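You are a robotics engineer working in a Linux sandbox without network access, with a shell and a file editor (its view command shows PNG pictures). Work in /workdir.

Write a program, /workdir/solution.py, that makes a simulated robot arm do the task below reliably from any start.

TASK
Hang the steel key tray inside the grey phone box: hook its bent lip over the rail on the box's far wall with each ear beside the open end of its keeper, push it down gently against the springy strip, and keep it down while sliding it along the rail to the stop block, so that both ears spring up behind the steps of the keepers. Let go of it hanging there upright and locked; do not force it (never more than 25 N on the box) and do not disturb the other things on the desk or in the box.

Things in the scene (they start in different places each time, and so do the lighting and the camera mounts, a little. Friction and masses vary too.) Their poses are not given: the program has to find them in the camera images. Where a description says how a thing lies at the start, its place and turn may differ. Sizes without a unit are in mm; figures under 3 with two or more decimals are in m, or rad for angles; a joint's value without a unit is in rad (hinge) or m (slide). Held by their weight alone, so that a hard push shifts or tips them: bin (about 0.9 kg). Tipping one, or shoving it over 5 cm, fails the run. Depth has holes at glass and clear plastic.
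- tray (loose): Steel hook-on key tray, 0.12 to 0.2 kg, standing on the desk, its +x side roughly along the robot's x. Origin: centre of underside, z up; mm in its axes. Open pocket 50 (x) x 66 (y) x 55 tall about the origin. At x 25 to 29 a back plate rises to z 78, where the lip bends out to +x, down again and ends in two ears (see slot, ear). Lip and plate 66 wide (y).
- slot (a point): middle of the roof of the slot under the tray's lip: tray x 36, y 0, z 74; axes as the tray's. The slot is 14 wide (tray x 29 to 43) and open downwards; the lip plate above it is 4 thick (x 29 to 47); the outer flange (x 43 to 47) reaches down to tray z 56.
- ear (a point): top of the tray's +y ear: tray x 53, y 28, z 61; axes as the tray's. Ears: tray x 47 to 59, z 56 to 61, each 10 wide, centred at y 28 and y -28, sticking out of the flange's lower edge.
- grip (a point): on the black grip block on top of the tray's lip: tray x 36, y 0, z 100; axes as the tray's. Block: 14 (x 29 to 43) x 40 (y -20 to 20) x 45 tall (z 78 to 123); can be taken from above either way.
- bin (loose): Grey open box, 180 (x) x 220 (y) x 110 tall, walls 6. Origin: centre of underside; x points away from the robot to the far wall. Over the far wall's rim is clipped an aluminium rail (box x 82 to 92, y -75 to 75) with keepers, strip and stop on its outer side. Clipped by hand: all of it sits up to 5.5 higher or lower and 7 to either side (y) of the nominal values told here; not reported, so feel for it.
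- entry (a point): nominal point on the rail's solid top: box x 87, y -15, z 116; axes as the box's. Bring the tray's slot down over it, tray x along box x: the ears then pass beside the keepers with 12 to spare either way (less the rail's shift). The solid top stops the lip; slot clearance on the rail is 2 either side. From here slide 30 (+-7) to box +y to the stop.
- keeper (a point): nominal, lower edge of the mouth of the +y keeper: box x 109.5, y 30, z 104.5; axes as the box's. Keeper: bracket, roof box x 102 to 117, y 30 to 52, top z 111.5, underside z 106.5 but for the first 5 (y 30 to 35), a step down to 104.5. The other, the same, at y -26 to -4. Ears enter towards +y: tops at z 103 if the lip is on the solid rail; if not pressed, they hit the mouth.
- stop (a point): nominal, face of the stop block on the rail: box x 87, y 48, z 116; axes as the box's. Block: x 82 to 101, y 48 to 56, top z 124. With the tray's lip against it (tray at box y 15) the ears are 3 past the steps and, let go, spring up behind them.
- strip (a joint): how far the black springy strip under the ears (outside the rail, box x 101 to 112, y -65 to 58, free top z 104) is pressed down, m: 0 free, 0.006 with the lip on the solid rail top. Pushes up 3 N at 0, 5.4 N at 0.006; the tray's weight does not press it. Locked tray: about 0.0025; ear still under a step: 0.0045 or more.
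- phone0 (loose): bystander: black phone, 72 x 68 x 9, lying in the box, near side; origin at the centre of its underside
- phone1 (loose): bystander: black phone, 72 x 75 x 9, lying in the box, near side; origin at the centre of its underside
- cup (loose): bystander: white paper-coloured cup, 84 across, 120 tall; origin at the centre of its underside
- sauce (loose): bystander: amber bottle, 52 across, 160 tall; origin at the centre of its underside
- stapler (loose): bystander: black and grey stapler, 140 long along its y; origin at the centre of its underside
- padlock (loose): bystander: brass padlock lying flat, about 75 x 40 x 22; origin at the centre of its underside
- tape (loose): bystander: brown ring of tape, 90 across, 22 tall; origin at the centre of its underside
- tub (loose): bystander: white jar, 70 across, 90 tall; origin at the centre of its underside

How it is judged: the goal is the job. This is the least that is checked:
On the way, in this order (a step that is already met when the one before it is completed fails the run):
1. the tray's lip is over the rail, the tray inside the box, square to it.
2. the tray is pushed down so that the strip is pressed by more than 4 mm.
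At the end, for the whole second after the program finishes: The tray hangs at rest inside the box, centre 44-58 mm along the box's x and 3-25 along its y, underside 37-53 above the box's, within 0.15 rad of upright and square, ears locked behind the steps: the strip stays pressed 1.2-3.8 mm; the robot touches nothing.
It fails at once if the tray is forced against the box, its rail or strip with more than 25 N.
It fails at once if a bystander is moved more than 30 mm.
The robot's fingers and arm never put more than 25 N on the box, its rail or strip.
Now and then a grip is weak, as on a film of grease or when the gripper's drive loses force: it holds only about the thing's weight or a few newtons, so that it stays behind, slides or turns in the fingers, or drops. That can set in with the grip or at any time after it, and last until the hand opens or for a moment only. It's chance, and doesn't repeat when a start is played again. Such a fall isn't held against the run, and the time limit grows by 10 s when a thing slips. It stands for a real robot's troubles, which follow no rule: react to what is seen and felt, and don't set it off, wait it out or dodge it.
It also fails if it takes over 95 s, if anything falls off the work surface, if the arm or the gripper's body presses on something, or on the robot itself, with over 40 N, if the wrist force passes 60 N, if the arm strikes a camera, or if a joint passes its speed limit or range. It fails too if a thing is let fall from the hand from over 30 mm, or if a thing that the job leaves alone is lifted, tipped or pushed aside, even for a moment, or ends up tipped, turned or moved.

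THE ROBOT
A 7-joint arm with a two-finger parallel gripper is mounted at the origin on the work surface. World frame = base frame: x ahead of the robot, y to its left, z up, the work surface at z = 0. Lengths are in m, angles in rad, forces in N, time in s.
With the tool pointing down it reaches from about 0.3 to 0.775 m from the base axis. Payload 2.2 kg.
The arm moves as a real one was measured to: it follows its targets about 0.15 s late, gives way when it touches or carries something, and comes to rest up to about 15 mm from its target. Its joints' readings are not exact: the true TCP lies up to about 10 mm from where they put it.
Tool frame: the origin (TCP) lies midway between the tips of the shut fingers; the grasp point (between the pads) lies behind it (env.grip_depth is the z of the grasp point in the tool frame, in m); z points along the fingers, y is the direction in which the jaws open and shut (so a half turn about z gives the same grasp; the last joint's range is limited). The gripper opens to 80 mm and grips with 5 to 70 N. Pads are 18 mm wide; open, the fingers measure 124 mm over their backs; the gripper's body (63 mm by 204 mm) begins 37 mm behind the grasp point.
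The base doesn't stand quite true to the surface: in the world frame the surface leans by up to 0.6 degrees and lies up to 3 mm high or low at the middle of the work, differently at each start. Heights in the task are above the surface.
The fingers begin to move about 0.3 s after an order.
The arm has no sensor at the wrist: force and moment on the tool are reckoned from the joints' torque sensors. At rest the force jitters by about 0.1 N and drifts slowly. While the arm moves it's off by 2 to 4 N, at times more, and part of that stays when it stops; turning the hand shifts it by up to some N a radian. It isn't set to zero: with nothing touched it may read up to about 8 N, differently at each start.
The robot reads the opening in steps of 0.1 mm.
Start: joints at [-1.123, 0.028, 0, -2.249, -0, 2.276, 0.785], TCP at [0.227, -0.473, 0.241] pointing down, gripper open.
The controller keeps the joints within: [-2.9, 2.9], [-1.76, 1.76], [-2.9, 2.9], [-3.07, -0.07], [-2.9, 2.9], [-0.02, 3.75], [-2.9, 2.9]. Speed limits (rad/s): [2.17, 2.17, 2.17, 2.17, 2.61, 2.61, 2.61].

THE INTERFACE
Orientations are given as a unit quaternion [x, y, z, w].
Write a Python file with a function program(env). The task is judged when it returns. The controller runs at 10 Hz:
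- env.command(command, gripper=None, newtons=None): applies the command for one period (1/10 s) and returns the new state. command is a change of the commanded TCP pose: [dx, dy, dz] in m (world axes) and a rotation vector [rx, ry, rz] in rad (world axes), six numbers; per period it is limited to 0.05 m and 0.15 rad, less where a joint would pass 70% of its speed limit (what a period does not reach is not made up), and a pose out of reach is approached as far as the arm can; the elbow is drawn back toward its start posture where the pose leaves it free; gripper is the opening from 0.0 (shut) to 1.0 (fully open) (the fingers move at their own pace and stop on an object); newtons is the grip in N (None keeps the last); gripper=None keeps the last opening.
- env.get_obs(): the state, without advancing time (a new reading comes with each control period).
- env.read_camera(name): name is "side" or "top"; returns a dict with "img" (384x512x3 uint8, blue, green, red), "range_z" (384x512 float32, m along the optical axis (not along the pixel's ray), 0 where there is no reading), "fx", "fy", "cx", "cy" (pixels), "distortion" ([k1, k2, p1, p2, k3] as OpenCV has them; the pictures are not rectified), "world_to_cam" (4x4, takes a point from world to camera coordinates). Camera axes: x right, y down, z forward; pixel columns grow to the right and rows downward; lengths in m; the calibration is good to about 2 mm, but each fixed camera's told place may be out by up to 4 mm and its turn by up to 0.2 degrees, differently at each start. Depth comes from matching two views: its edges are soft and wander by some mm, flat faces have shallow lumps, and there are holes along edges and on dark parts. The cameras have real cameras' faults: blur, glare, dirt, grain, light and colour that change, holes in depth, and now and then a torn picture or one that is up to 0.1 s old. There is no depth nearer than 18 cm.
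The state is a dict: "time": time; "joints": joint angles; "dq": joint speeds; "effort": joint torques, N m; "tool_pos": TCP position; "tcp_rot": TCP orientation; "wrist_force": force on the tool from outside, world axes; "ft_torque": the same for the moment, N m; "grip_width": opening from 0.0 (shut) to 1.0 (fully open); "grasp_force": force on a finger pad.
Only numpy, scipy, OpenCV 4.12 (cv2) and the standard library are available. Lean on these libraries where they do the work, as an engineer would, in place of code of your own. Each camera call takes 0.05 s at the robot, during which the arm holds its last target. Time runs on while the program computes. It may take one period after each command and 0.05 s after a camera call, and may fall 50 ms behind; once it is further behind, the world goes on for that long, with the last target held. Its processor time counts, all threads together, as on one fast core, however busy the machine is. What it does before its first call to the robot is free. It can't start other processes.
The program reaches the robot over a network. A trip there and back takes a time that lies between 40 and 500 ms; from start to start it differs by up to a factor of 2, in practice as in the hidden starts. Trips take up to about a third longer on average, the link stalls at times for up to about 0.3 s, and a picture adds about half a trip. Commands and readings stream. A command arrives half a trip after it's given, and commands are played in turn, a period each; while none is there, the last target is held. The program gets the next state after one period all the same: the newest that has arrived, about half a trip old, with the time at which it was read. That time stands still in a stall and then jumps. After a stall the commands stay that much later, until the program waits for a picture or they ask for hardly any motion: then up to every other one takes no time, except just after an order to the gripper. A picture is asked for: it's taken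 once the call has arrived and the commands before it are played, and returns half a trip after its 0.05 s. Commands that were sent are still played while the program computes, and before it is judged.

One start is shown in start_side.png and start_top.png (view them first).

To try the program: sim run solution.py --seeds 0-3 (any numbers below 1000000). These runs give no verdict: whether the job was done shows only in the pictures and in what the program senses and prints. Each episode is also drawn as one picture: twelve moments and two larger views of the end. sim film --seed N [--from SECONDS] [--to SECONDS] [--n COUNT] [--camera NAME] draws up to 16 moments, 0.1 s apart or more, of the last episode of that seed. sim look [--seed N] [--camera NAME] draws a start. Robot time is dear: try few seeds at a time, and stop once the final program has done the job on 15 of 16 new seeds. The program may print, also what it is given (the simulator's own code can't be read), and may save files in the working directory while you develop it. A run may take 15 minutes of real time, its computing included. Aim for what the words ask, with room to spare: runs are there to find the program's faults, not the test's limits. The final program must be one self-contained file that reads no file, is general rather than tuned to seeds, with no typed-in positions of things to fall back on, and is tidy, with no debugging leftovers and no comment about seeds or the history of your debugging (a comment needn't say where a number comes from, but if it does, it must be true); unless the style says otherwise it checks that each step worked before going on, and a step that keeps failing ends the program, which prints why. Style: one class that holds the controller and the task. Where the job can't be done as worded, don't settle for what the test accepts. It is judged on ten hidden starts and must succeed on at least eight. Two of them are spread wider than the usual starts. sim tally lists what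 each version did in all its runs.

View /workdir/start_side.png

View /workdir/start_top.png

```bash
cd /workdir; ls -la; sim --help; sim run --help; sim look --help; sim film --help; nproc; python3 -c "import matplotlib; print(matplotlib.__version__)"
```

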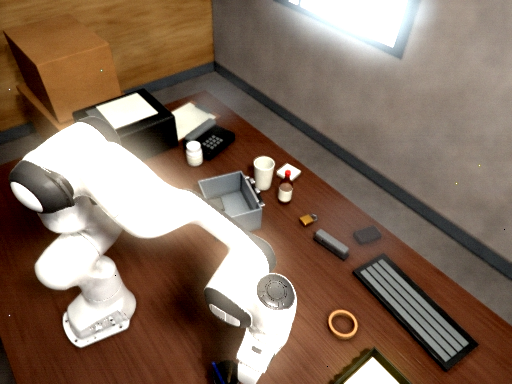

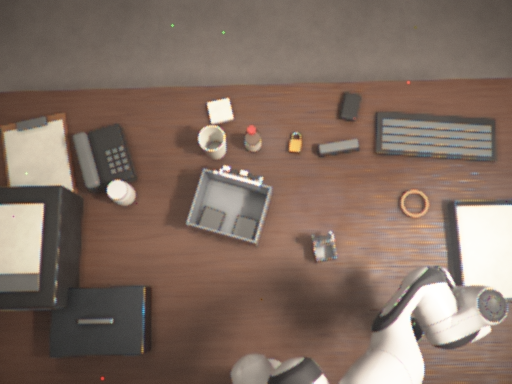

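```text
total 544
drwxr-xr-x  3 agent agent   4096 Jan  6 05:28 .
drwxr-xr-x 23 root  root    4096 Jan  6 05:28 ..
drwxr-xr-x  2 agent agent   4096 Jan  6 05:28 pics
-rw-r--r--  1 agent agent 288936 Jan  1  1970 start_side.png
-rw-r--r--  1 agent agent 253636 Jan  1  1970 start_top.png
usage: sim [-h] {run,look,film,tally} ...

positional arguments:
  {run,look,film,tally}

options:
  -h, --help            show this help message and exit
usage: sim run [-h] [--seeds SEEDS] [--film] program

positional arguments:
  program

options:
  -h, --help     show this help message and exit
  --seeds SEEDS
  --film
usage: sim look [-h] [--seed SEED] [--camera CAMERA]

options:
  -h, --help       show this help message and exit
  --seed SEED
  --camera CAMERA
usage: sim film [-h] [--seed SEED] [--from START] [--to STOP] [--n N]
                [--camera CAMERA]

options:
  -h, --help       show this help message and exit
  --seed SEED
  --from START
  --to STOP
  --n N
  --camera CAMERA
4
Traceback (most recent call last):
  File "<string>", line 1, in <module>
    import matplotlib; print(matplotlib.__version__)
    ^^^^^^^^^^^^^^^^^
ModuleNotFoundError: No module named 'matplotlib'
```

```bash
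cd /workdir; mkdir -p data; cat > grab.py <<'E'
import numpy as np, pickle, os, time
def program(env):
    o=env.get_obs()
    d={'obs':o,'top':[],'side':[]}
    for i in range(5):
        d['top'].append(env.read_camera('top'))
    for i in range(2):
        d['side'].append(env.read_camera('side'))
    n=len(os.listdir('data'))
    pickle.dump(d,open('data/g%02d.pkl'%n,'wb'))
    print(n,o,env.get_obs()['time'],env.grip_depth,[a for a in dir(env) if a[0]!='_'])
    for k in('top','side'):
        print({a:b for a,b in d[k][0].items() if a not in('img','range_z')})
E
sim run grab.py --seeds 0-0; ls data pics; python3 -c "import cv2,scipy,numpy;print(cv2.__version__,scipy.__version__,numpy.__version__)"
```

```text
seed 0: ran (3.38 s)
  peaks (forces smoothed over 0.04 s; joint_speed as a share of its limit): {'wrist_N': 0.05, 'joint_speed': 0.0}
  printed:
    0 {'time': 0.0, 'joints': array([-1.12310308e+00,  3.04664464e-02,  1.06028285e-04, -2.24837755e+00,
           -1.17914656e-06,  2.27637631e+00,  7.85405969e-01]), 'dq': array([-1.12022320e-03, -3.16919987e-04, -5.02531583e-04, -2.46640411e-04,
            9.23868467e-04,  2.52190385e-03,  9.46321990e-05]), 'effort': array([ -1.57766523, -31.58114991,  -1.45615651,  23.15659221,
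             0.23805062,   2.96794128,   0.12474784]), 'tool_pos': array([ 0.22727263, -0.47314553,  0.23985835]), 'tcp_rot': array([ 8.46455325e-01, -5.32458319e-01, -1.04377623e-03, -6.57947683e-04]), 'wrist_force': array([ 1.91615453,  2.01786421, -3.27371177]), 'ft_torque': array([ 0.30242722, -0.16913704,  0.07190182]), 'grasp_force': 0.0, 'grip_width': 0.999726708074534} 1.9667 -0.0088 ['IKError', 'command', 'get_obs', 'grip_depth', 'read_camera']
    {'fx': 484.05333333333334, 'fy': 484.05333333333334, 'cx': 268.94, 'cy': 202.91333333333333, 'distortion': array([-0.0024,  0.    ,  0.    ,  0.    ,  0.    ]), 'world_to_cam': array([[-0.00586578, -0.99997222, -0.00459908, -0.02509655],
           [-0.98084981,  0.00664885, -0.19465211,  0.5509416 ],
           [ 0.19467729,  0.00336922, -0.98086156,  1.48209334],
           [ 0.        ,  0.        ,  0.        ,  1.        ]])}
    {'fx': 377.36, 'fy': 377.36, 'cx': 244.45999999999998, 'cy': 210.61999999999998, 'distortion': array([-0.0166,  0.    ,  0.    ,  0.    ,  0.    ]), 'world_to_cam': array([[ 0.75624993, -0.65427812,  0.00248809, -0.43034292],
           [-0.4849332 , -0.56305671, -0.66918378,  0.3134888 ],
           [ 0.43923325,  0.50486363, -0.74309277,  1.187201  ],
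           [ 0.        ,  0.        ,  0.        ,  1.        ]])}
1 run
data:
g00.pkl

pics:
4.12.0 1.16.1 2.3.5
```

```bash
cd /workdir; sed -i '/print/d;/for k in/d' grab.py; sed -i 's/range(5)/range(4)/' grab.py; sim run grab.py --seeds 1-9 | grep -v peaks; cat > view.py <<'E'
import pickle,cv2,numpy as np,glob
fs=sorted(glob.glob('data/g*.pkl'))
for cam in('top','side'):
    ims=[pickle.load(open(f,'rb'))[cam][0]['img'] for f in fs[:9]]
    cv2.imwrite('pics/all_%s.png'%cam,np.vstack([np.hstack(ims[i:i+3]) for i in(0,3,6)]))
E
python3 view.py
```

View /workdir/pics/all_top.png

View /workdir/pics/all_side.png

```text
seed 1: ran (2.74 s)
seed 2: ran (2.98 s)
seed 3: ran (2.78 s)
seed 4: ran (2.92 s)
seed 5: ran (2.92 s)
seed 6: ran (2.82 s)
seed 7: ran (2.68 s)
seed 8: ran (2.85 s)
seed 9: ran (2.35 s)
9 run
```

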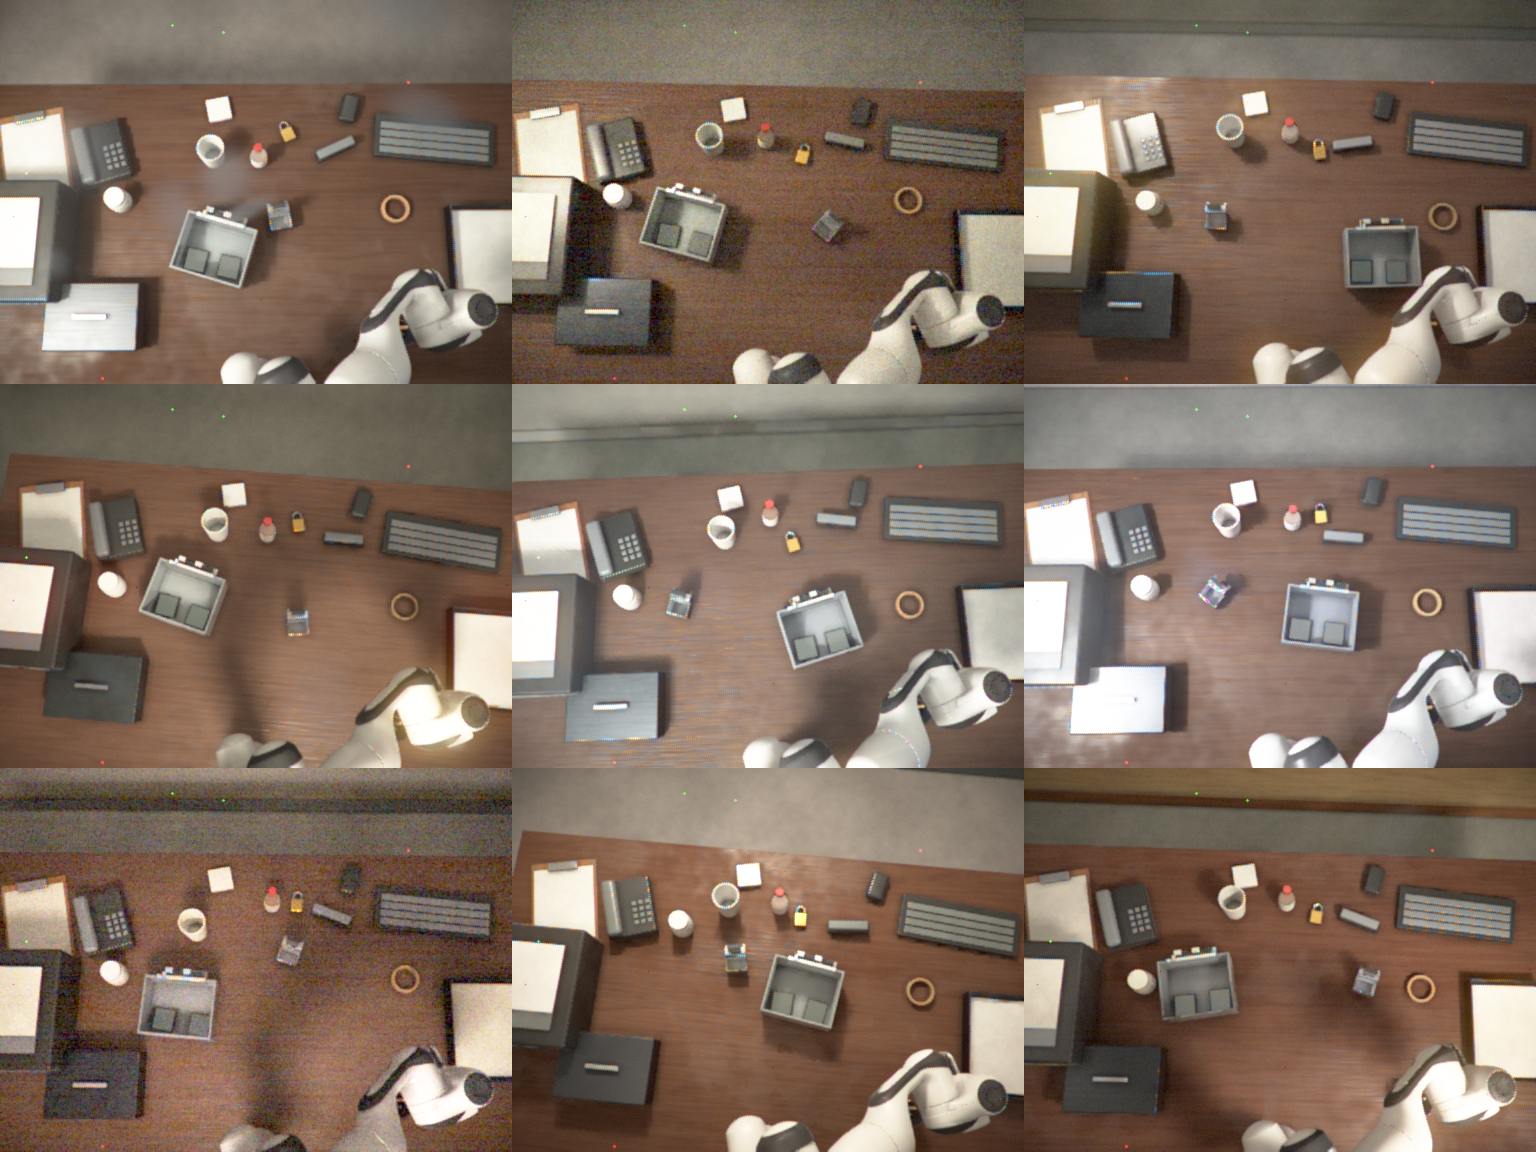

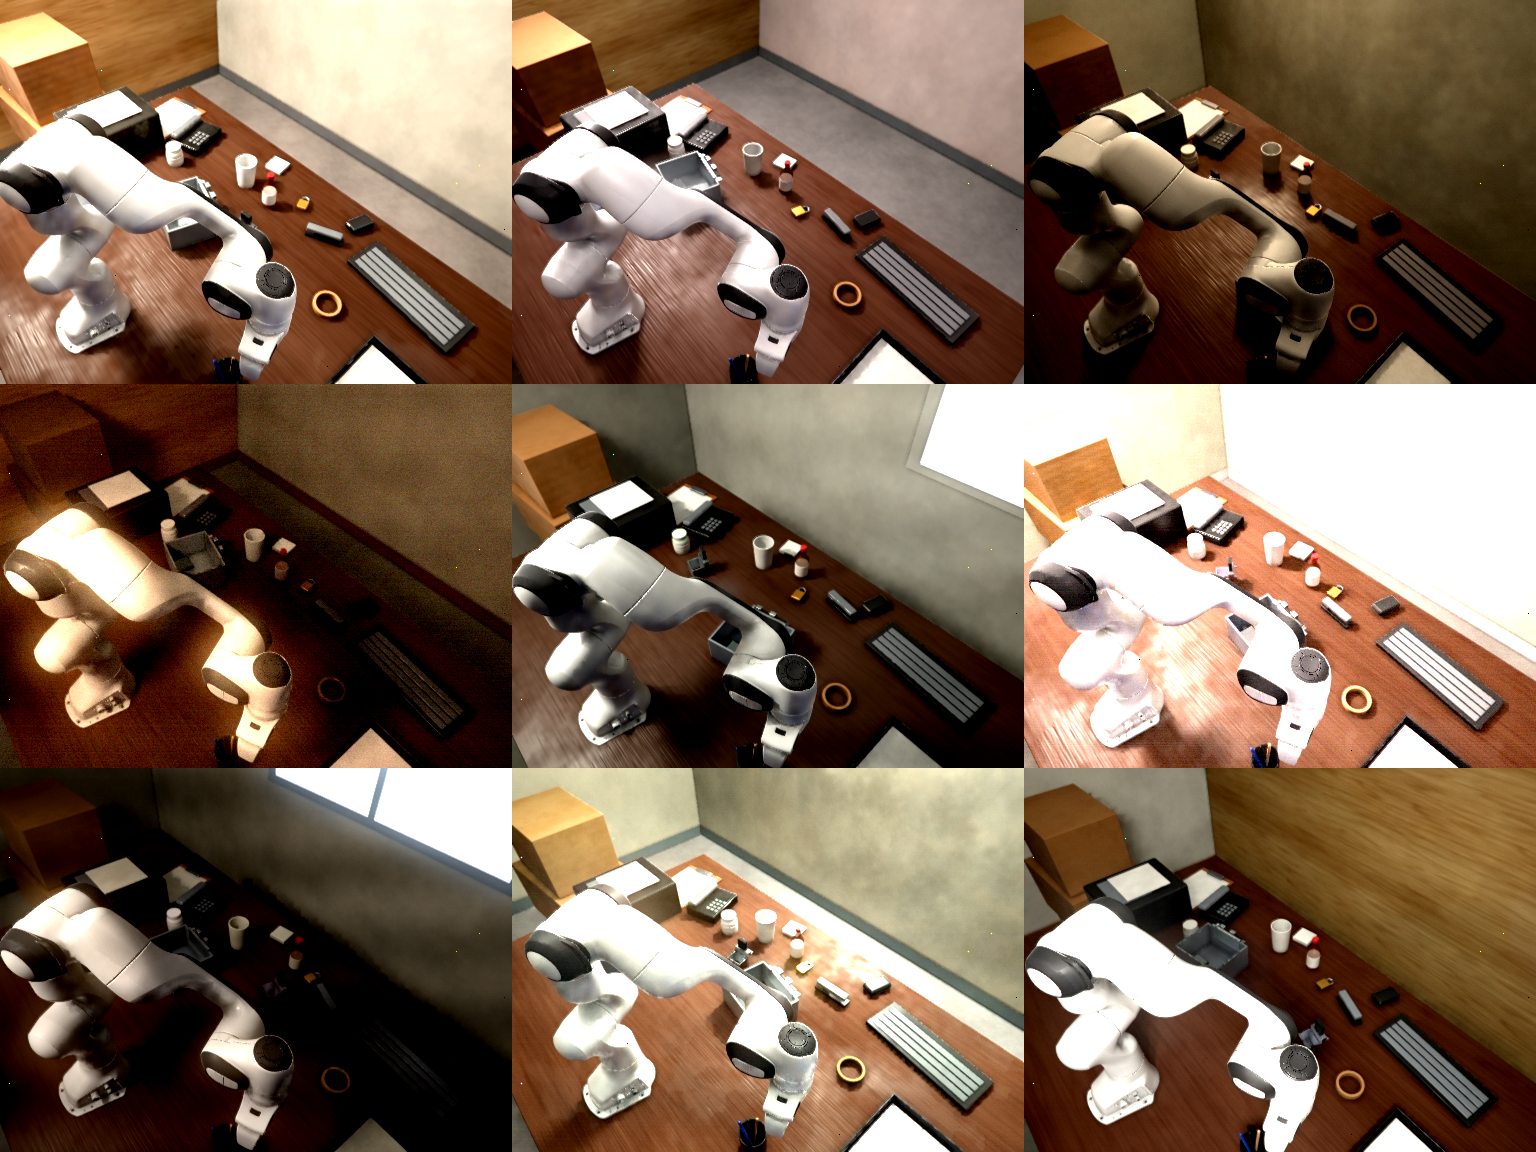

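```bash
cd /workdir; cat > common.py <<'E'
import pickle,cv2,numpy as np,glob
def cloud(c,z=None):
    if z is None: z=c['range_z']
    v,u=np.mgrid[:384,:512]
    K=np.array([[c['fx'],0,c['cx']],[0,c['fy'],c['cy']],[0,0,1]])
    n=cv2.undistortPoints(np.stack([u,v],-1).reshape(-1,1,2).astype(float),K,c['distortion']).reshape(384,512,2)
    P=np.dstack([n*z[...,None],z]);T=np.linalg.inv(c['world_to_cam'])
    return P@T[:3,:3].T+T[:3,3]
E
cat > view2.py <<'E'
from common import *
fs=sorted(glob.glob('data/g*.pkl'))
tr=[(279,215),(316,226),(192,216),(298,238),(167,220),(190,208),(290,182),(223,192),(342,214)]
bx=[(214,246),(171,225),(357,256),(183,211),(308,244),(296,232),(178,236),(290,222),(173,216)]
for name,cs,h,s in(('tray',tr,24,6),('box',bx,54,3)):
  rows=[]
  for f,(u,v) in zip(fs,cs):
    d=pickle.load(open(f,'rb'))['top']
    Z=np.array([c['range_z'] for c in d]);Zm=np.where(Z>0,Z,np.nan)
    zm=np.nan_to_num(np.nanmedian(Zm,0))
    im=np.mean([c['img'] for c in d],0).astype(np.uint8)
    t=[im]
    for z in(Z[0],zm):
        H=cloud(d[0],z)[...,2]
        c=cv2.applyColorMap(np.clip((H+.01)/.14*255,0,255).astype(np.uint8),cv2.COLORMAP_TURBO);c[z==0]=0;t.append(c)
    rows.append(np.hstack([cv2.resize(a[v-h:v+h,u-h:u+h],None,fx=s,fy=s,interpolation=cv2.INTER_NEAREST) for a in t]))
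  cv2.imwrite('pics/%s.png'%name,np.hstack([np.vstack(rows[:4]),np.vstack(rows[4:8])]))
E
python3 view2.py 2>/dev/null
```

View /workdir/pics/tray.png

View /workdir/pics/box.png

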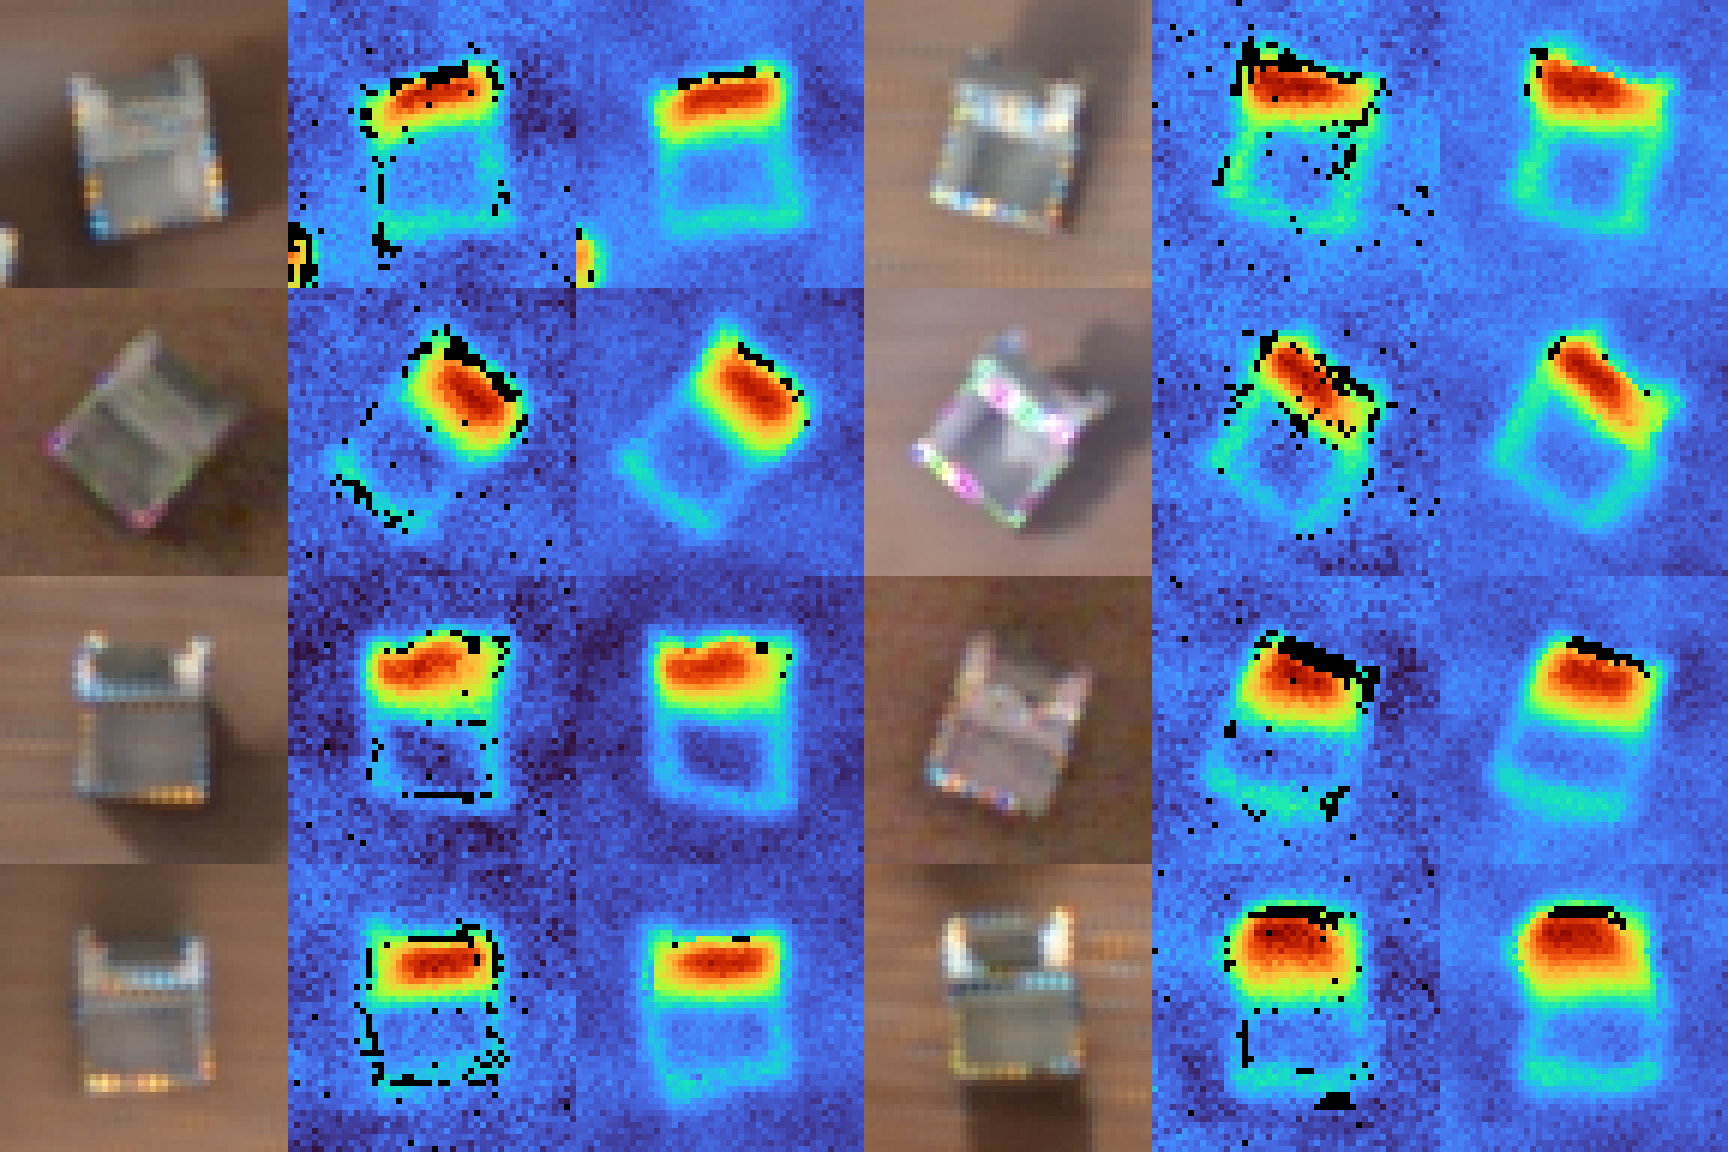

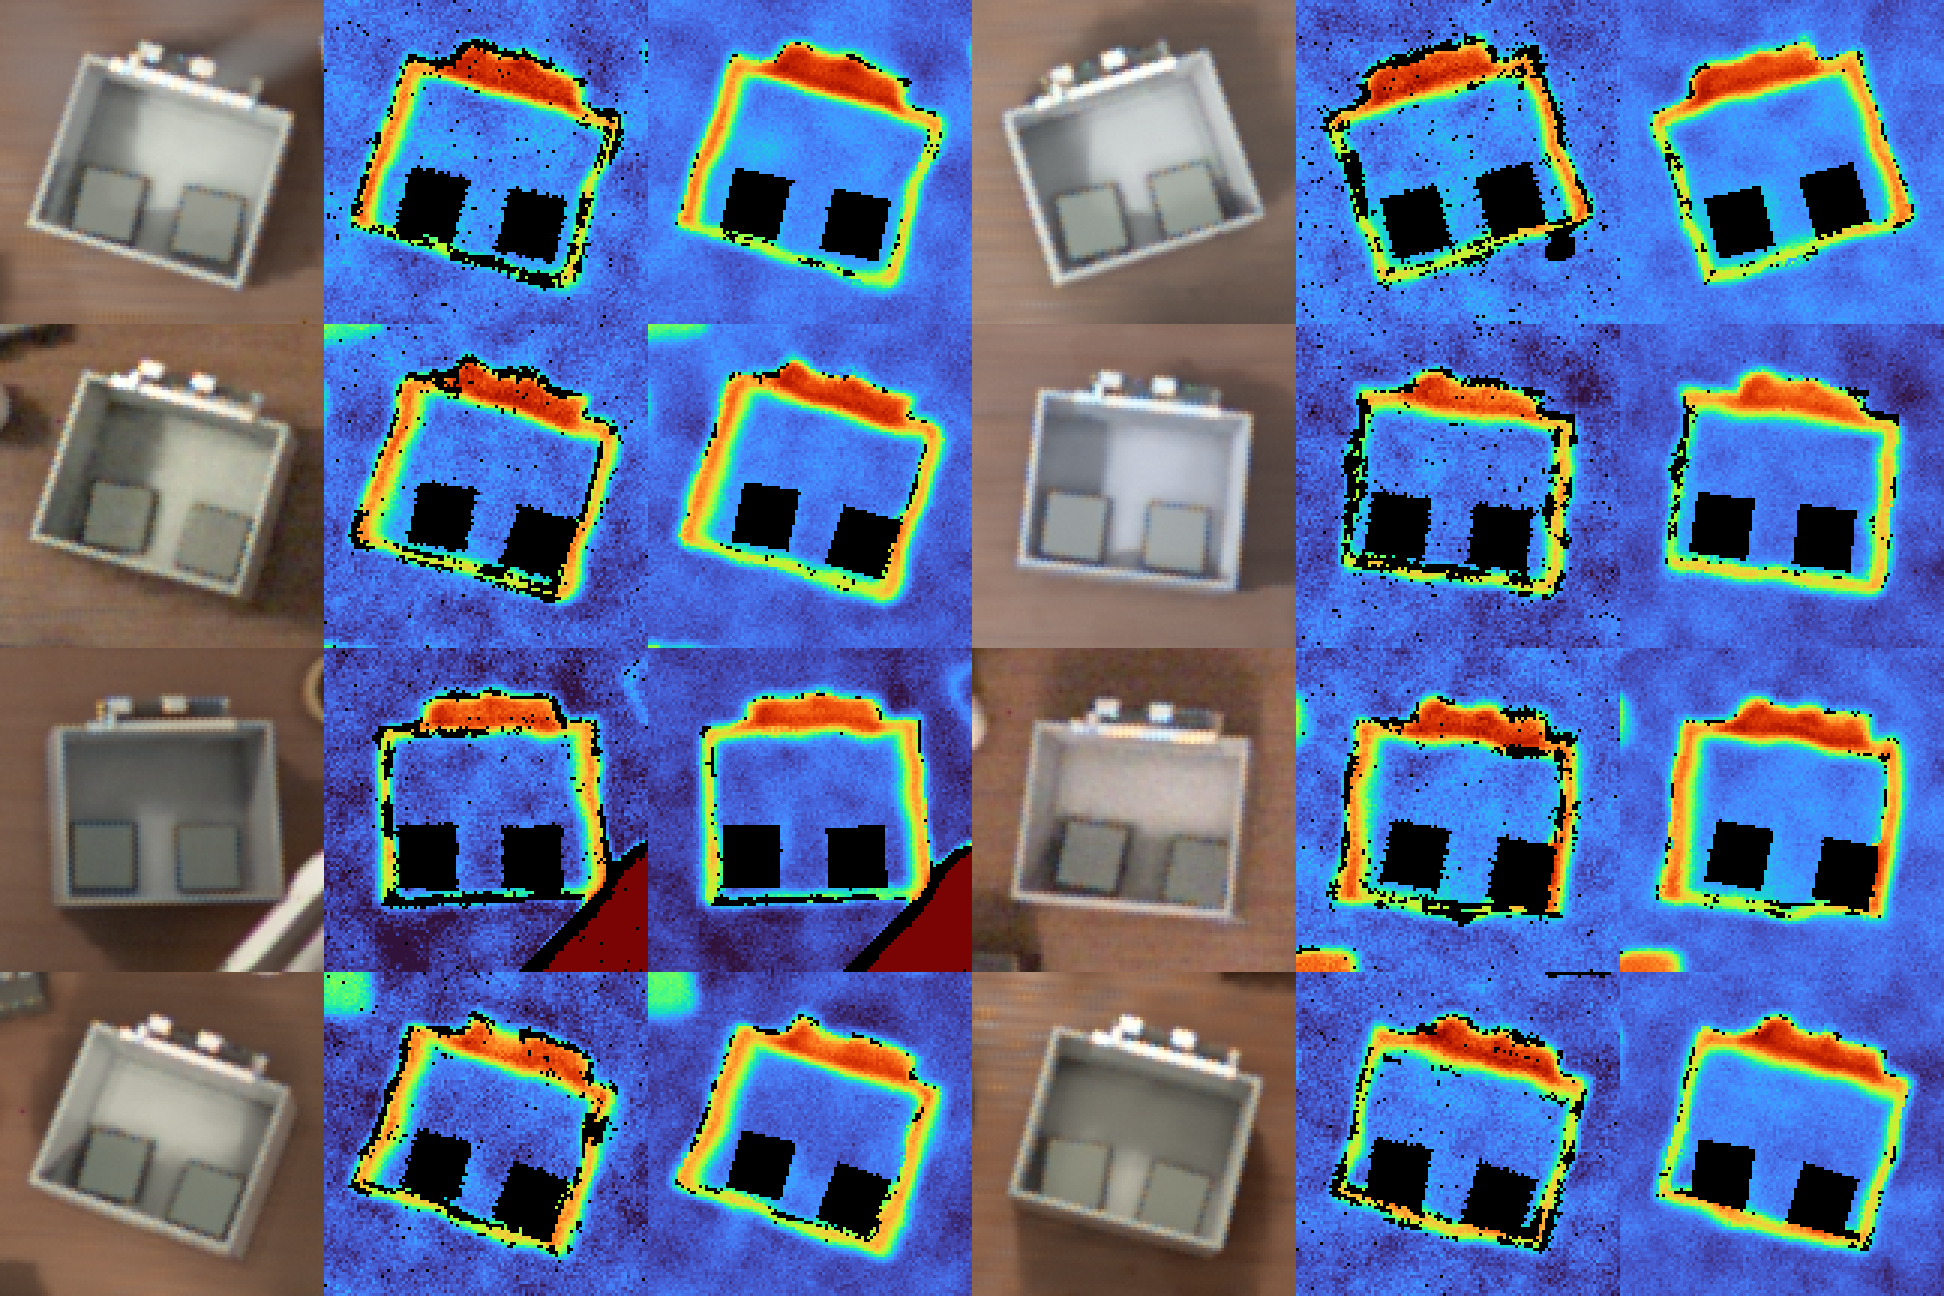

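```bash
cd /workdir; cat > percep.py <<'E'
import cv2
import numpy as np
from scipy import ndimage, optimize
from scipy.spatial.transform import Rotation

MM = 1e-3
# Solids as (x0, x1, y0, y1, z0, z1) in the thing's own axes.
TRAY = MM * np.array([
    (-25, 25, -33, 33, 0, 3), (-25, -22, -33, 33, 0, 55), (-25, 25, -33, -30, 0, 55),
    (-25, 25, 30, 33, 0, 55), (25, 29, -33, 33, 0, 74), (25, 47, -33, 33, 74, 78),
    (43, 47, -33, 33, 56, 74), (47, 59, 23, 33, 56, 61), (47, 59, -33, -23, 56, 61),
    (29, 43, -20, 20, 78, 123)])
BOX = MM * np.array([
    (-90, 90, -110, 110, 0, 6), (-90, -84, -110, 110, 0, 110), (84, 90, -110, 110, 0, 110),
    (-90, 90, -110, -104, 0, 110), (-90, 90, 104, 110, 0, 110)])
RAIL = MM * np.array([
    (82, 92, -75, 75, 100, 116), (101, 112, -65, 58, 100, 104), (102, 117, 30, 52, 106, 111.5),
    (102, 117, -26, -4, 106, 111.5), (82, 101, 48, 56, 116, 124)])
CELL = 4 * MM
AREA = np.array([[0.15, -0.60], [0.90, 0.60]])


def rot_z(yaw):
    return Rotation.from_euler("z", yaw).as_matrix()

class P:
    def make_view(self, shots):
        cam = shots[0]
        K = np.array([[cam["fx"], 0, cam["cx"]], [0, cam["fy"], cam["cy"]], [0, 0, 1]])
        view = dict(K=K, dist=np.asarray(cam["distortion"], float), T=np.asarray(cam["world_to_cam"]))
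        view["eye"] = np.linalg.inv(view["T"])[:3, 3]
        view["img"] = np.median([s["img"] for s in shots], axis=0).astype(np.float32)
        depth = np.ma.median(np.ma.masked_equal([s["range_z"] for s in shots], 0), axis=0).filled(0)
        v, u = np.nonzero(depth)
        pts = view["eye"] + self.rays(view, u, v) * depth[v, u, None]
        pts = pts[np.all((pts[:, :2] > AREA[0]) & (pts[:, :2] < AREA[1]), axis=1)]
        A, plane = np.c_[pts[:, :2], np.ones(len(pts))], np.zeros(3)
        for tol in (0.025, 0.012, 0.007):
            near = np.abs(pts[:, 2] - A @ plane) < tol
            plane = np.linalg.lstsq(A[near], pts[near, 2], rcond=None)[0]
        view["plane"] = plane
        view["pts"] = np.c_[pts[:, :2], pts[:, 2] - A @ plane]
        return view

    @staticmethod
    def rays(view, u, v):
        uv = np.stack([u, v], -1).reshape(-1, 1, 2).astype(float)
        n = cv2.undistortPoints(uv, view["K"], view["dist"]).reshape(-1, 2)
        return np.c_[n, np.ones(len(n))] @ view["T"][:3, :3]

    @staticmethod
    def place(view, pose, pts):
        """pose x,y,height,yaw"""
        desk = view["plane"] @ (pose[0], pose[1], 1)
        return pts @ rot_z(pose[3]).T + (pose[0], pose[1], pose[2] + desk)

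    @staticmethod
    def project(view, pts):
        p = pts @ view["T"][:3, :3].T + view["T"][:3, 3]
        return cv2.projectPoints(p, np.zeros(3), np.zeros(3), view["K"], view["dist"])[0].reshape(-1, 2)

    def match_heights(self, view, solids, margin, yaws, pts=None):
        pts = view["pts"] if pts is None else pts
        shape = np.ceil((AREA[1] - AREA[0]) / CELL).astype(int)
        cell = np.ravel_multi_index(((pts[:, :2] - AREA[0]) / CELL).astype(int).T, shape)
        h = np.clip(pts[:, 2], 0, 0.2)
        ok = pts[:, 2] < 0.25
        s0, s1, s2 = (np.bincount(cell, ok * h ** k, shape.prod()).reshape(shape).astype(np.float32) for k in range(3))
        lo, hi = solids[:, [0, 2]].min(0) - margin, solids[:, [1, 3]].max(0) + margin
        n = int(np.hypot(*np.maximum(-lo, hi)) / CELL) + 1
        grid = np.stack(np.mgrid[-2 * n - 0.5:2 * n + 1, -2 * n - 0.5:2 * n + 1], -1) * CELL / 2
        best = (np.inf, None)
        for yaw in yaws:
            q = grid @ rot_z(yaw)[:2, :2]
            x, y = q[..., 0], q[..., 1]
            top = np.zeros(x.shape, np.float32)
            for x0, x1, y0, y1, _, z1 in solids:
                top = np.maximum(top, np.float32(z1) * ((x > x0 - MM) & (x < x1 + MM) & (y > y0 - MM) & (y < y1 + MM)))
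            top = cv2.resize(cv2.GaussianBlur(top, (0, 0), 1.5), None, fx=0.5, fy=0.5, interpolation=cv2.INTER_AREA)
            mask = np.all((q > lo) & (q < hi), -1)[::2, ::2].astype(np.float32)
            corr = lambda a, k: cv2.filter2D(a, -1, k, borderType=cv2.BORDER_CONSTANT)
            model, seen = corr(s0, mask * top ** 2), corr(s2, mask)
            cost = 1 - 2 * corr(s1, mask * top) / (model + seen + 0.2 * (top ** 2).sum())
            i = np.unravel_index(cost.argmin(), shape)
            if cost[i] < best[0]:
                best = (float(cost[i]), np.r_[AREA[0] + (np.array(i) + 0.5) * CELL, 0, yaw])
        return best

    def sample(self, view, pose, pts):
        uv = self.project(view, self.place(view, pose, pts))
        return ndimage.map_coordinates(view["img"][..., :2].mean(-1), uv[:, ::-1].T, order=1, mode="nearest")

    def find_box(self, view):
        cost, pose = self.match_heights(view, np.r_[BOX, RAIL], 0.012, np.radians(np.arange(-72, 73, 6)))
        rim, normal = [], []
        for side in (-1, 1):
            rim += [(x, side * 107, 110) for x in range(-78, 79, 4)]
            normal += [(0, 1, 0)] * 40
        for x, ys in ((-87, range(-98, 99, 4)), (87, (-100, -96, -92, -88, 88, 92, 96, 100))):
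            rim += [(x, y, 110) for y in ys]
            normal += [(1, 0, 0)] * len(ys)
        rim, normal = MM * np.array(rim), 6 * MM * np.array(normal)
        probes = np.r_[rim, rim - normal, rim + normal]
        grey = view["img"][..., :2].mean(-1)
        grey = cv2.GaussianBlur(grey, (0, 0), 0.6)
        def ridge(d):
            uv = self.project(view, self.place(view, pose + (d[0] * MM, d[1] * MM, 0, d[2] * 0.01), probes))
            mid, a, b = ndimage.map_coordinates(grey, uv[:, ::-1].T, order=1, mode="nearest").reshape(3, -1)
            return -np.mean(np.tanh((2 * mid - a - b) / 150))
        d = optimize.brute(ridge, [(-7.5, 7.5), (-7.5, 7.5), (-7.5, 7.5)], Ns=6)
        pose = pose + (d[0] * MM, d[1] * MM, 0, d[2] * 0.01)
        ys = np.arange(-60, 81)
        line = np.mean([self.sample(view, pose, MM * np.c_[np.full(len(ys), x), ys, np.full(len(ys), 111.5)]) for x in (106, 109.5, 113)], 0)
        shifts = np.arange(-10, 10.1, 0.5)
        def tmpl(s):
            y = ys - s
            return ndimage.gaussian_filter1d(np.clip(11.5 - np.minimum(abs(y - 41), abs(y + 15)), 0, 1), 3)
        match = [np.corrcoef(line, tmpl(s))[0, 1] for s in shifts]
        return pose, shifts[np.argmax(match)] * MM, (cost, d, max(match))

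    def faces(self, view, rays, pose, solids):
        R = rot_z(pose[3])
        eye = ((view["eye"] - self.place(view, pose, np.zeros(3))) @ R).astype(np.float32)
        inv = (1 / (rays @ R)).T.astype(np.float32).copy()
        dist, label = np.full(len(rays), np.inf, np.float32), np.zeros(len(rays), int)
        for i, s in enumerate(solids.astype(np.float32)):
            a, b = (s[::2] - eye)[:, None] * inv, (s[1::2] - eye)[:, None] * inv
            near = np.minimum(a, b)
            t = near.max(0)
            hit = np.flatnonzero((t < np.maximum(a, b).min(0)) & (t < dist))
            dist[hit], label[hit] = t[hit], 1 + 3 * i + near[:, hit].argmax(0)
        return dist, label

    def fit_tray(self, view, pose, scenery=(), dbg=None):
        half, sub = 22, 3
        u0, v0 = np.round(self.project(view, self.place(view, pose, MM * np.array([[17, 0, 55]])))[0]).astype(int) - half
        n = 2 * half
        v, u = (np.mgrid[:n * sub, :n * sub] + 0.5) / sub - 0.5
        rays = self.rays(view, u + u0, v + v0)
        img = view["img"][v0:v0 + n, u0:u0 + n]
        img = cv2.GaussianBlur(img, (0, 0), 0.7).reshape(-1, 3)
        if not len(scenery):
            desk = np.median(img, 0); desk /= np.linalg.norm(desk)
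            img = img - 0.75 * np.outer(img @ desk, desk)
        back_dist, back = np.full(len(rays), np.inf), np.zeros(len(rays), int)
        if len(scenery):
            back_dist, back = self.faces(view, rays, *scenery)
            back = np.where(back > 0, back + 3 * len(TRAY), 0)
        pixel = ((np.arange(n * sub) // sub)[:, None] * n + np.arange(n * sub) // sub).ravel()
        count = 1 + 3 * len(TRAY) + (3 * len(scenery[1]) if len(scenery) else 0)
        def misfit(d, out=False):
            dist, label = self.faces(view, rays, pose + (d[0] * MM, d[1] * MM, 0, d[2] * 0.03), TRAY)
            label = np.where(dist < back_dist, label, back)
            A = np.bincount(pixel * count + label, minlength=n * n * count).reshape(n, n, count).astype(np.float32)
            A = cv2.GaussianBlur(A / sub ** 2, (0, 0), 1.1).reshape(-1, count)
            mean = img.mean(0)
            colours = np.linalg.solve(A.T @ A + 0.3 * np.eye(count), A.T @ (img - mean))
            r = img - mean - A @ colours
            if out: return (A @ colours + mean).reshape(n, n, 3), img.reshape(n,n,3)
            return np.sqrt((r ** 2).sum(1) + 9).mean()
        fits = []
        for turn in (-4, 0, 4):
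            start = np.array([0, 0, turn])
            fits.append(optimize.minimize(misfit, start, method="Nelder-Mead", options=dict(initial_simplex=np.r_[[start], start + 3 * np.eye(3)], xatol=0.4, fatol=1, maxfev=60)))
        fit = min(fits, key=lambda f: f.fun)
        if dbg is not None: dbg.update(im=misfit(fit.x, True), fits=[(f.x.round(1), round(f.fun, 2), f.nfev) for f in fits])
        d = fit.x
        return pose + (d[0] * MM, d[1] * MM, 0, d[2] * 0.03)
E
cat > tp.py <<'E'
from percep import *
import pickle,glob,time
np.set_printoptions(precision=4,suppress=True,linewidth=200)
p=P();tiles=[]
def draw(view,pose,solids,im,o,s,col):
    for x0,x1,y0,y1,z0,z1 in solids:
        uv=p.project(view,p.place(view,pose,np.array([(x0,y0,z1),(x1,y0,z1),(x1,y1,z1),(x0,y1,z1)])))
        cv2.polylines(im,[(((uv-o+.5)*s-.5)*16).astype(np.int32)],True,col,1,cv2.LINE_AA,4)
def crop(view,pose,h,s):
    o=p.project(view,p.place(view,pose,np.array([[.015,0,.07]])))[0].astype(int)-h
    return cv2.resize(view['img'][o[1]:o[1]+2*h,o[0]:o[0]+2*h].astype(np.uint8),None,fx=s,fy=s,interpolation=cv2.INTER_CUBIC),o
for f in sorted(glob.glob('data/g*.pkl')):
    d=pickle.load(open(f,'rb'));t0=time.process_time()
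    v=p.make_view(d['top'][:4]);t1=time.process_time()
    box,sh,info=p.find_box(v);t2=time.process_time()
    c,tr=p.match_heights(v,TRAY,.02,np.radians(np.arange(-180,180,10)));t3=time.process_time()
    dbg={};tr2=p.fit_tray(v,tr,dbg=dbg);t4=time.process_time()
    print(f,v['plane'],v['plane']@(.5,0,1),'\n box',box,sh,info,'\n tray',c,tr2,dbg['fits'],np.diff([t0,t1,t2,t3,t4]))
    a,o=crop(v,box,54,3);draw(v,box,BOX[1:],a,o,3,(0,255,0));draw(v,box,RAIL+[0,0,sh,sh,0,0],a,o,3,(0,0,255))
    b,o=crop(v,tr2,18,9);draw(v,tr2,TRAY[1:],b,o,9,(0,255,0))
    tiles.append(np.hstack([a,b]))
while len(tiles)%3:tiles.append(tiles[0]*0)
cv2.imwrite('pics/fit.png',np.vstack([np.hstack(tiles[i:i+3]) for i in range(0,len(tiles),3)]))
E
OMP_NUM_THREADS=1 OPENBLAS_NUM_THREADS=1 python3 tp.py
```

View /workdir/pics/fit.png

```text
data/g00.pkl [-0.0008  0.0077  0.0084] 0.00799319403439914 
 box [ 0.4021  0.1383  0.     -0.2928] 0.006 (0.15767210721969604, array([-1.9017, -3.6755,  2.1351]), np.float64(0.971721958095335)) 
 tray 0.10370242595672607 [ 0.4936 -0.0622  0.      0.1866] [(array([-2.4,  3.8,  0.4]), np.float64(10.36), 40), (array([-2.7,  3.6,  0.5]), np.float64(10.37), 32), (array([-2.4,  3.8,  0.5]), np.float64(10.38), 43)] [0.1347 0.4486 0.4718 0.2725]
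data/g01.pkl [0.0058 0.0067 0.0015] 0.004345901632206646 
 box [ 0.4735  0.2749  0.     -0.2437] 0.0025 (0.18822598457336426, array([-2.5094,  0.9229,  7.0498]), np.float64(0.9917625757717513)) 
 tray 0.12172716856002808 [ 0.471  -0.166   0.     -0.7069] [(array([-5. , -4. ,  5.5]), np.float64(7.48), 51), (array([-4.9, -3.9,  5.3]), np.float64(7.48), 40), (array([-5.4, -3.8,  5.5]), np.float64(7.48), 45)] [0.1304 0.4362 0.4628 0.3156]
data/g02.pkl [ 0.0105 -0.0002 -0.0052] 3.7433668929640757e-05 
 box [ 0.3615 -0.2776  0.      0.0448] 0.0035 (0.19655323028564453, array([-6.5147,  4.3751, -5.9921]), np.float64(0.9715998293074192)) 
 tray 0.11236304044723511 [0.465  0.2397 0.     0.1032] [(array([-2.1, -6.9,  3.7]), np.float64(8.39), 43), (array([-2.2, -8. ,  3.7]), np.float64(8.39), 37), (array([-3. , -6.3,  3.4]), np.float64(8.38), 41)] [0.13   0.4481 0.4468 0.3287]
data/g03.pkl [-0.0069 -0.0025  0.0069] 0.0034675474438506534 
 box [ 0.495   0.2565  0.     -0.2575] 0.0025 (0.18346554040908813, array([-1.0301, -1.4643, -4.8016]), np.float64(0.9938864674306463)) 
 tray 0.1093035340309143 [ 0.4347 -0.1075  0.      0.0616] [(array([ 4.5,  5.1, -2.7]), np.float64(7.63), 44), (array([ 2.7,  6.5, -3.8]), np.float64(7.51), 36), (array([ 4.8,  6.6, -3.7]), np.float64(7.57), 42)] [0.1227 0.5102 0.5502 0.3164]
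data/g04.pkl [-0.0097  0.0026  0.0145] 0.00966680722904385 
 box [ 0.4041 -0.1249  0.      0.2683] -0.0005 (0.18488717079162598, array([-3.9062,  1.0596,  5.8877]), np.float64(0.9813139472028868)) 
 tray 0.11998897790908813 [ 0.4934  0.3137  0.     -0.3031] [(array([ 1. , -0.3, -4. ]), np.float64(9.11), 29), (array([ 1.5, -0.6, -3.9]), np.float64(9.11), 37), (array([ 1.4, -0.3, -4.3]), np.float64(9.1), 45)] [0.138  0.4424 0.4514 0.307 ]
data/g05.pkl [0.0006 0.009  0.0051] 0.00545200557822235 
 box [ 0.4376 -0.1064  0.     -0.1325] -0.002 (0.16165930032730103, array([-2.3552, -0.4316, -2.7784]), np.float64(0.9912055031833769)) 
 tray 0.11569017171859741 [ 0.5158  0.2313  0.     -0.5937] [(array([ -8. , -10.9,   3.3]), np.float64(10.4), 53), (array([ -7.8, -10.1,   2.8]), np.float64(10.4), 50), (array([ -8.2, -10.7,   3.5]), np.float64(10.39), 60)] [0.1477 0.5416 0.439  0.2652]
data/g06.pkl [-0.0075 -0.0008  0.0118] 0.00807523525480584 
 box [ 0.4321  0.2467  0.     -0.0778] -0.002 (0.19165706634521484, array([0.1178, 0.653 , 2.6882]), np.float64(0.9815234909372317)) 
 tray 0.11112487316131592 [ 0.6084 -0.0896  0.     -0.3813] [(array([ 4.2,  4.3, -7.1]), np.float64(7.54), 35), (array([ 3.9,  4.1, -6.7]), np.float64(7.54), 48), (array([ 4.4,  4.4, -6.9]), np.float64(7.53), 51)] [0.093  0.3342 0.3663 0.2197]
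data/g07.pkl [0.0082 0.0075 0.0017] 0.005841360426025361 
 box [ 0.4814 -0.0758  0.     -0.1635] -0.006500000000000001 (0.18384391069412231, array([-2.5731, -1.7806,  4.5915]), np.float64(0.9878268128430374)) 
 tray 0.10195297002792358 [0.5585 0.1439 0.     0.1253] [(array([ 0.4,  0.5, -0.6]), np.float64(10.22), 39), (array([ 1.2,  0. , -0.1]), np.float64(10.22), 28), (array([ 2.5,  1.9, -1.6]), np.float64(10.19), 39)] [0.0893 0.3265 0.3645 0.174 ]
data/g08.pkl [-0.0035 -0.0006  0.0075] 0.005785254741281685 
 box [0.4861 0.261  0.     0.1708] 0.004 (0.18726587295532227, array([-1.9485, -4.9707, -3.8606]), np.float64(0.9880784974185013)) 
 tray 0.11988943815231323 [ 0.5076 -0.2645  0.     -0.2256] [(array([-0.8, -1.9,  3.5]), np.float64(7.74), 47), (array([-0.3, -1.8,  3.7]), np.float64(7.74), 43), (array([-0.4, -2.5,  4.1]), np.float64(7.73), 49)] [0.0901 0.3229 0.3655 0.2611]
data/g09.pkl [-0.0047 -0.0035  0.0046] 0.0022353143738559128 
 box [ 0.5381 -0.1331  0.      0.1671] 0.006500000000000001 (0.1745971441268921, array([-1.9118,  0.8592, -4.2378]), np.float64(0.9703277441637593)) 
 tray 0.1279774308204651 [0.587  0.141  0.     0.1091] [(array([-0.9, -4.9,  3.6]), np.float64(12.75), 51), (array([-1. , -5. ,  3.6]), np.float64(12.75), 37), (array([ 2.8, -0.2, -0.9]), np.float64(12.82), 38)] [0.1248 0.3304 0.3725 0.1997]
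```

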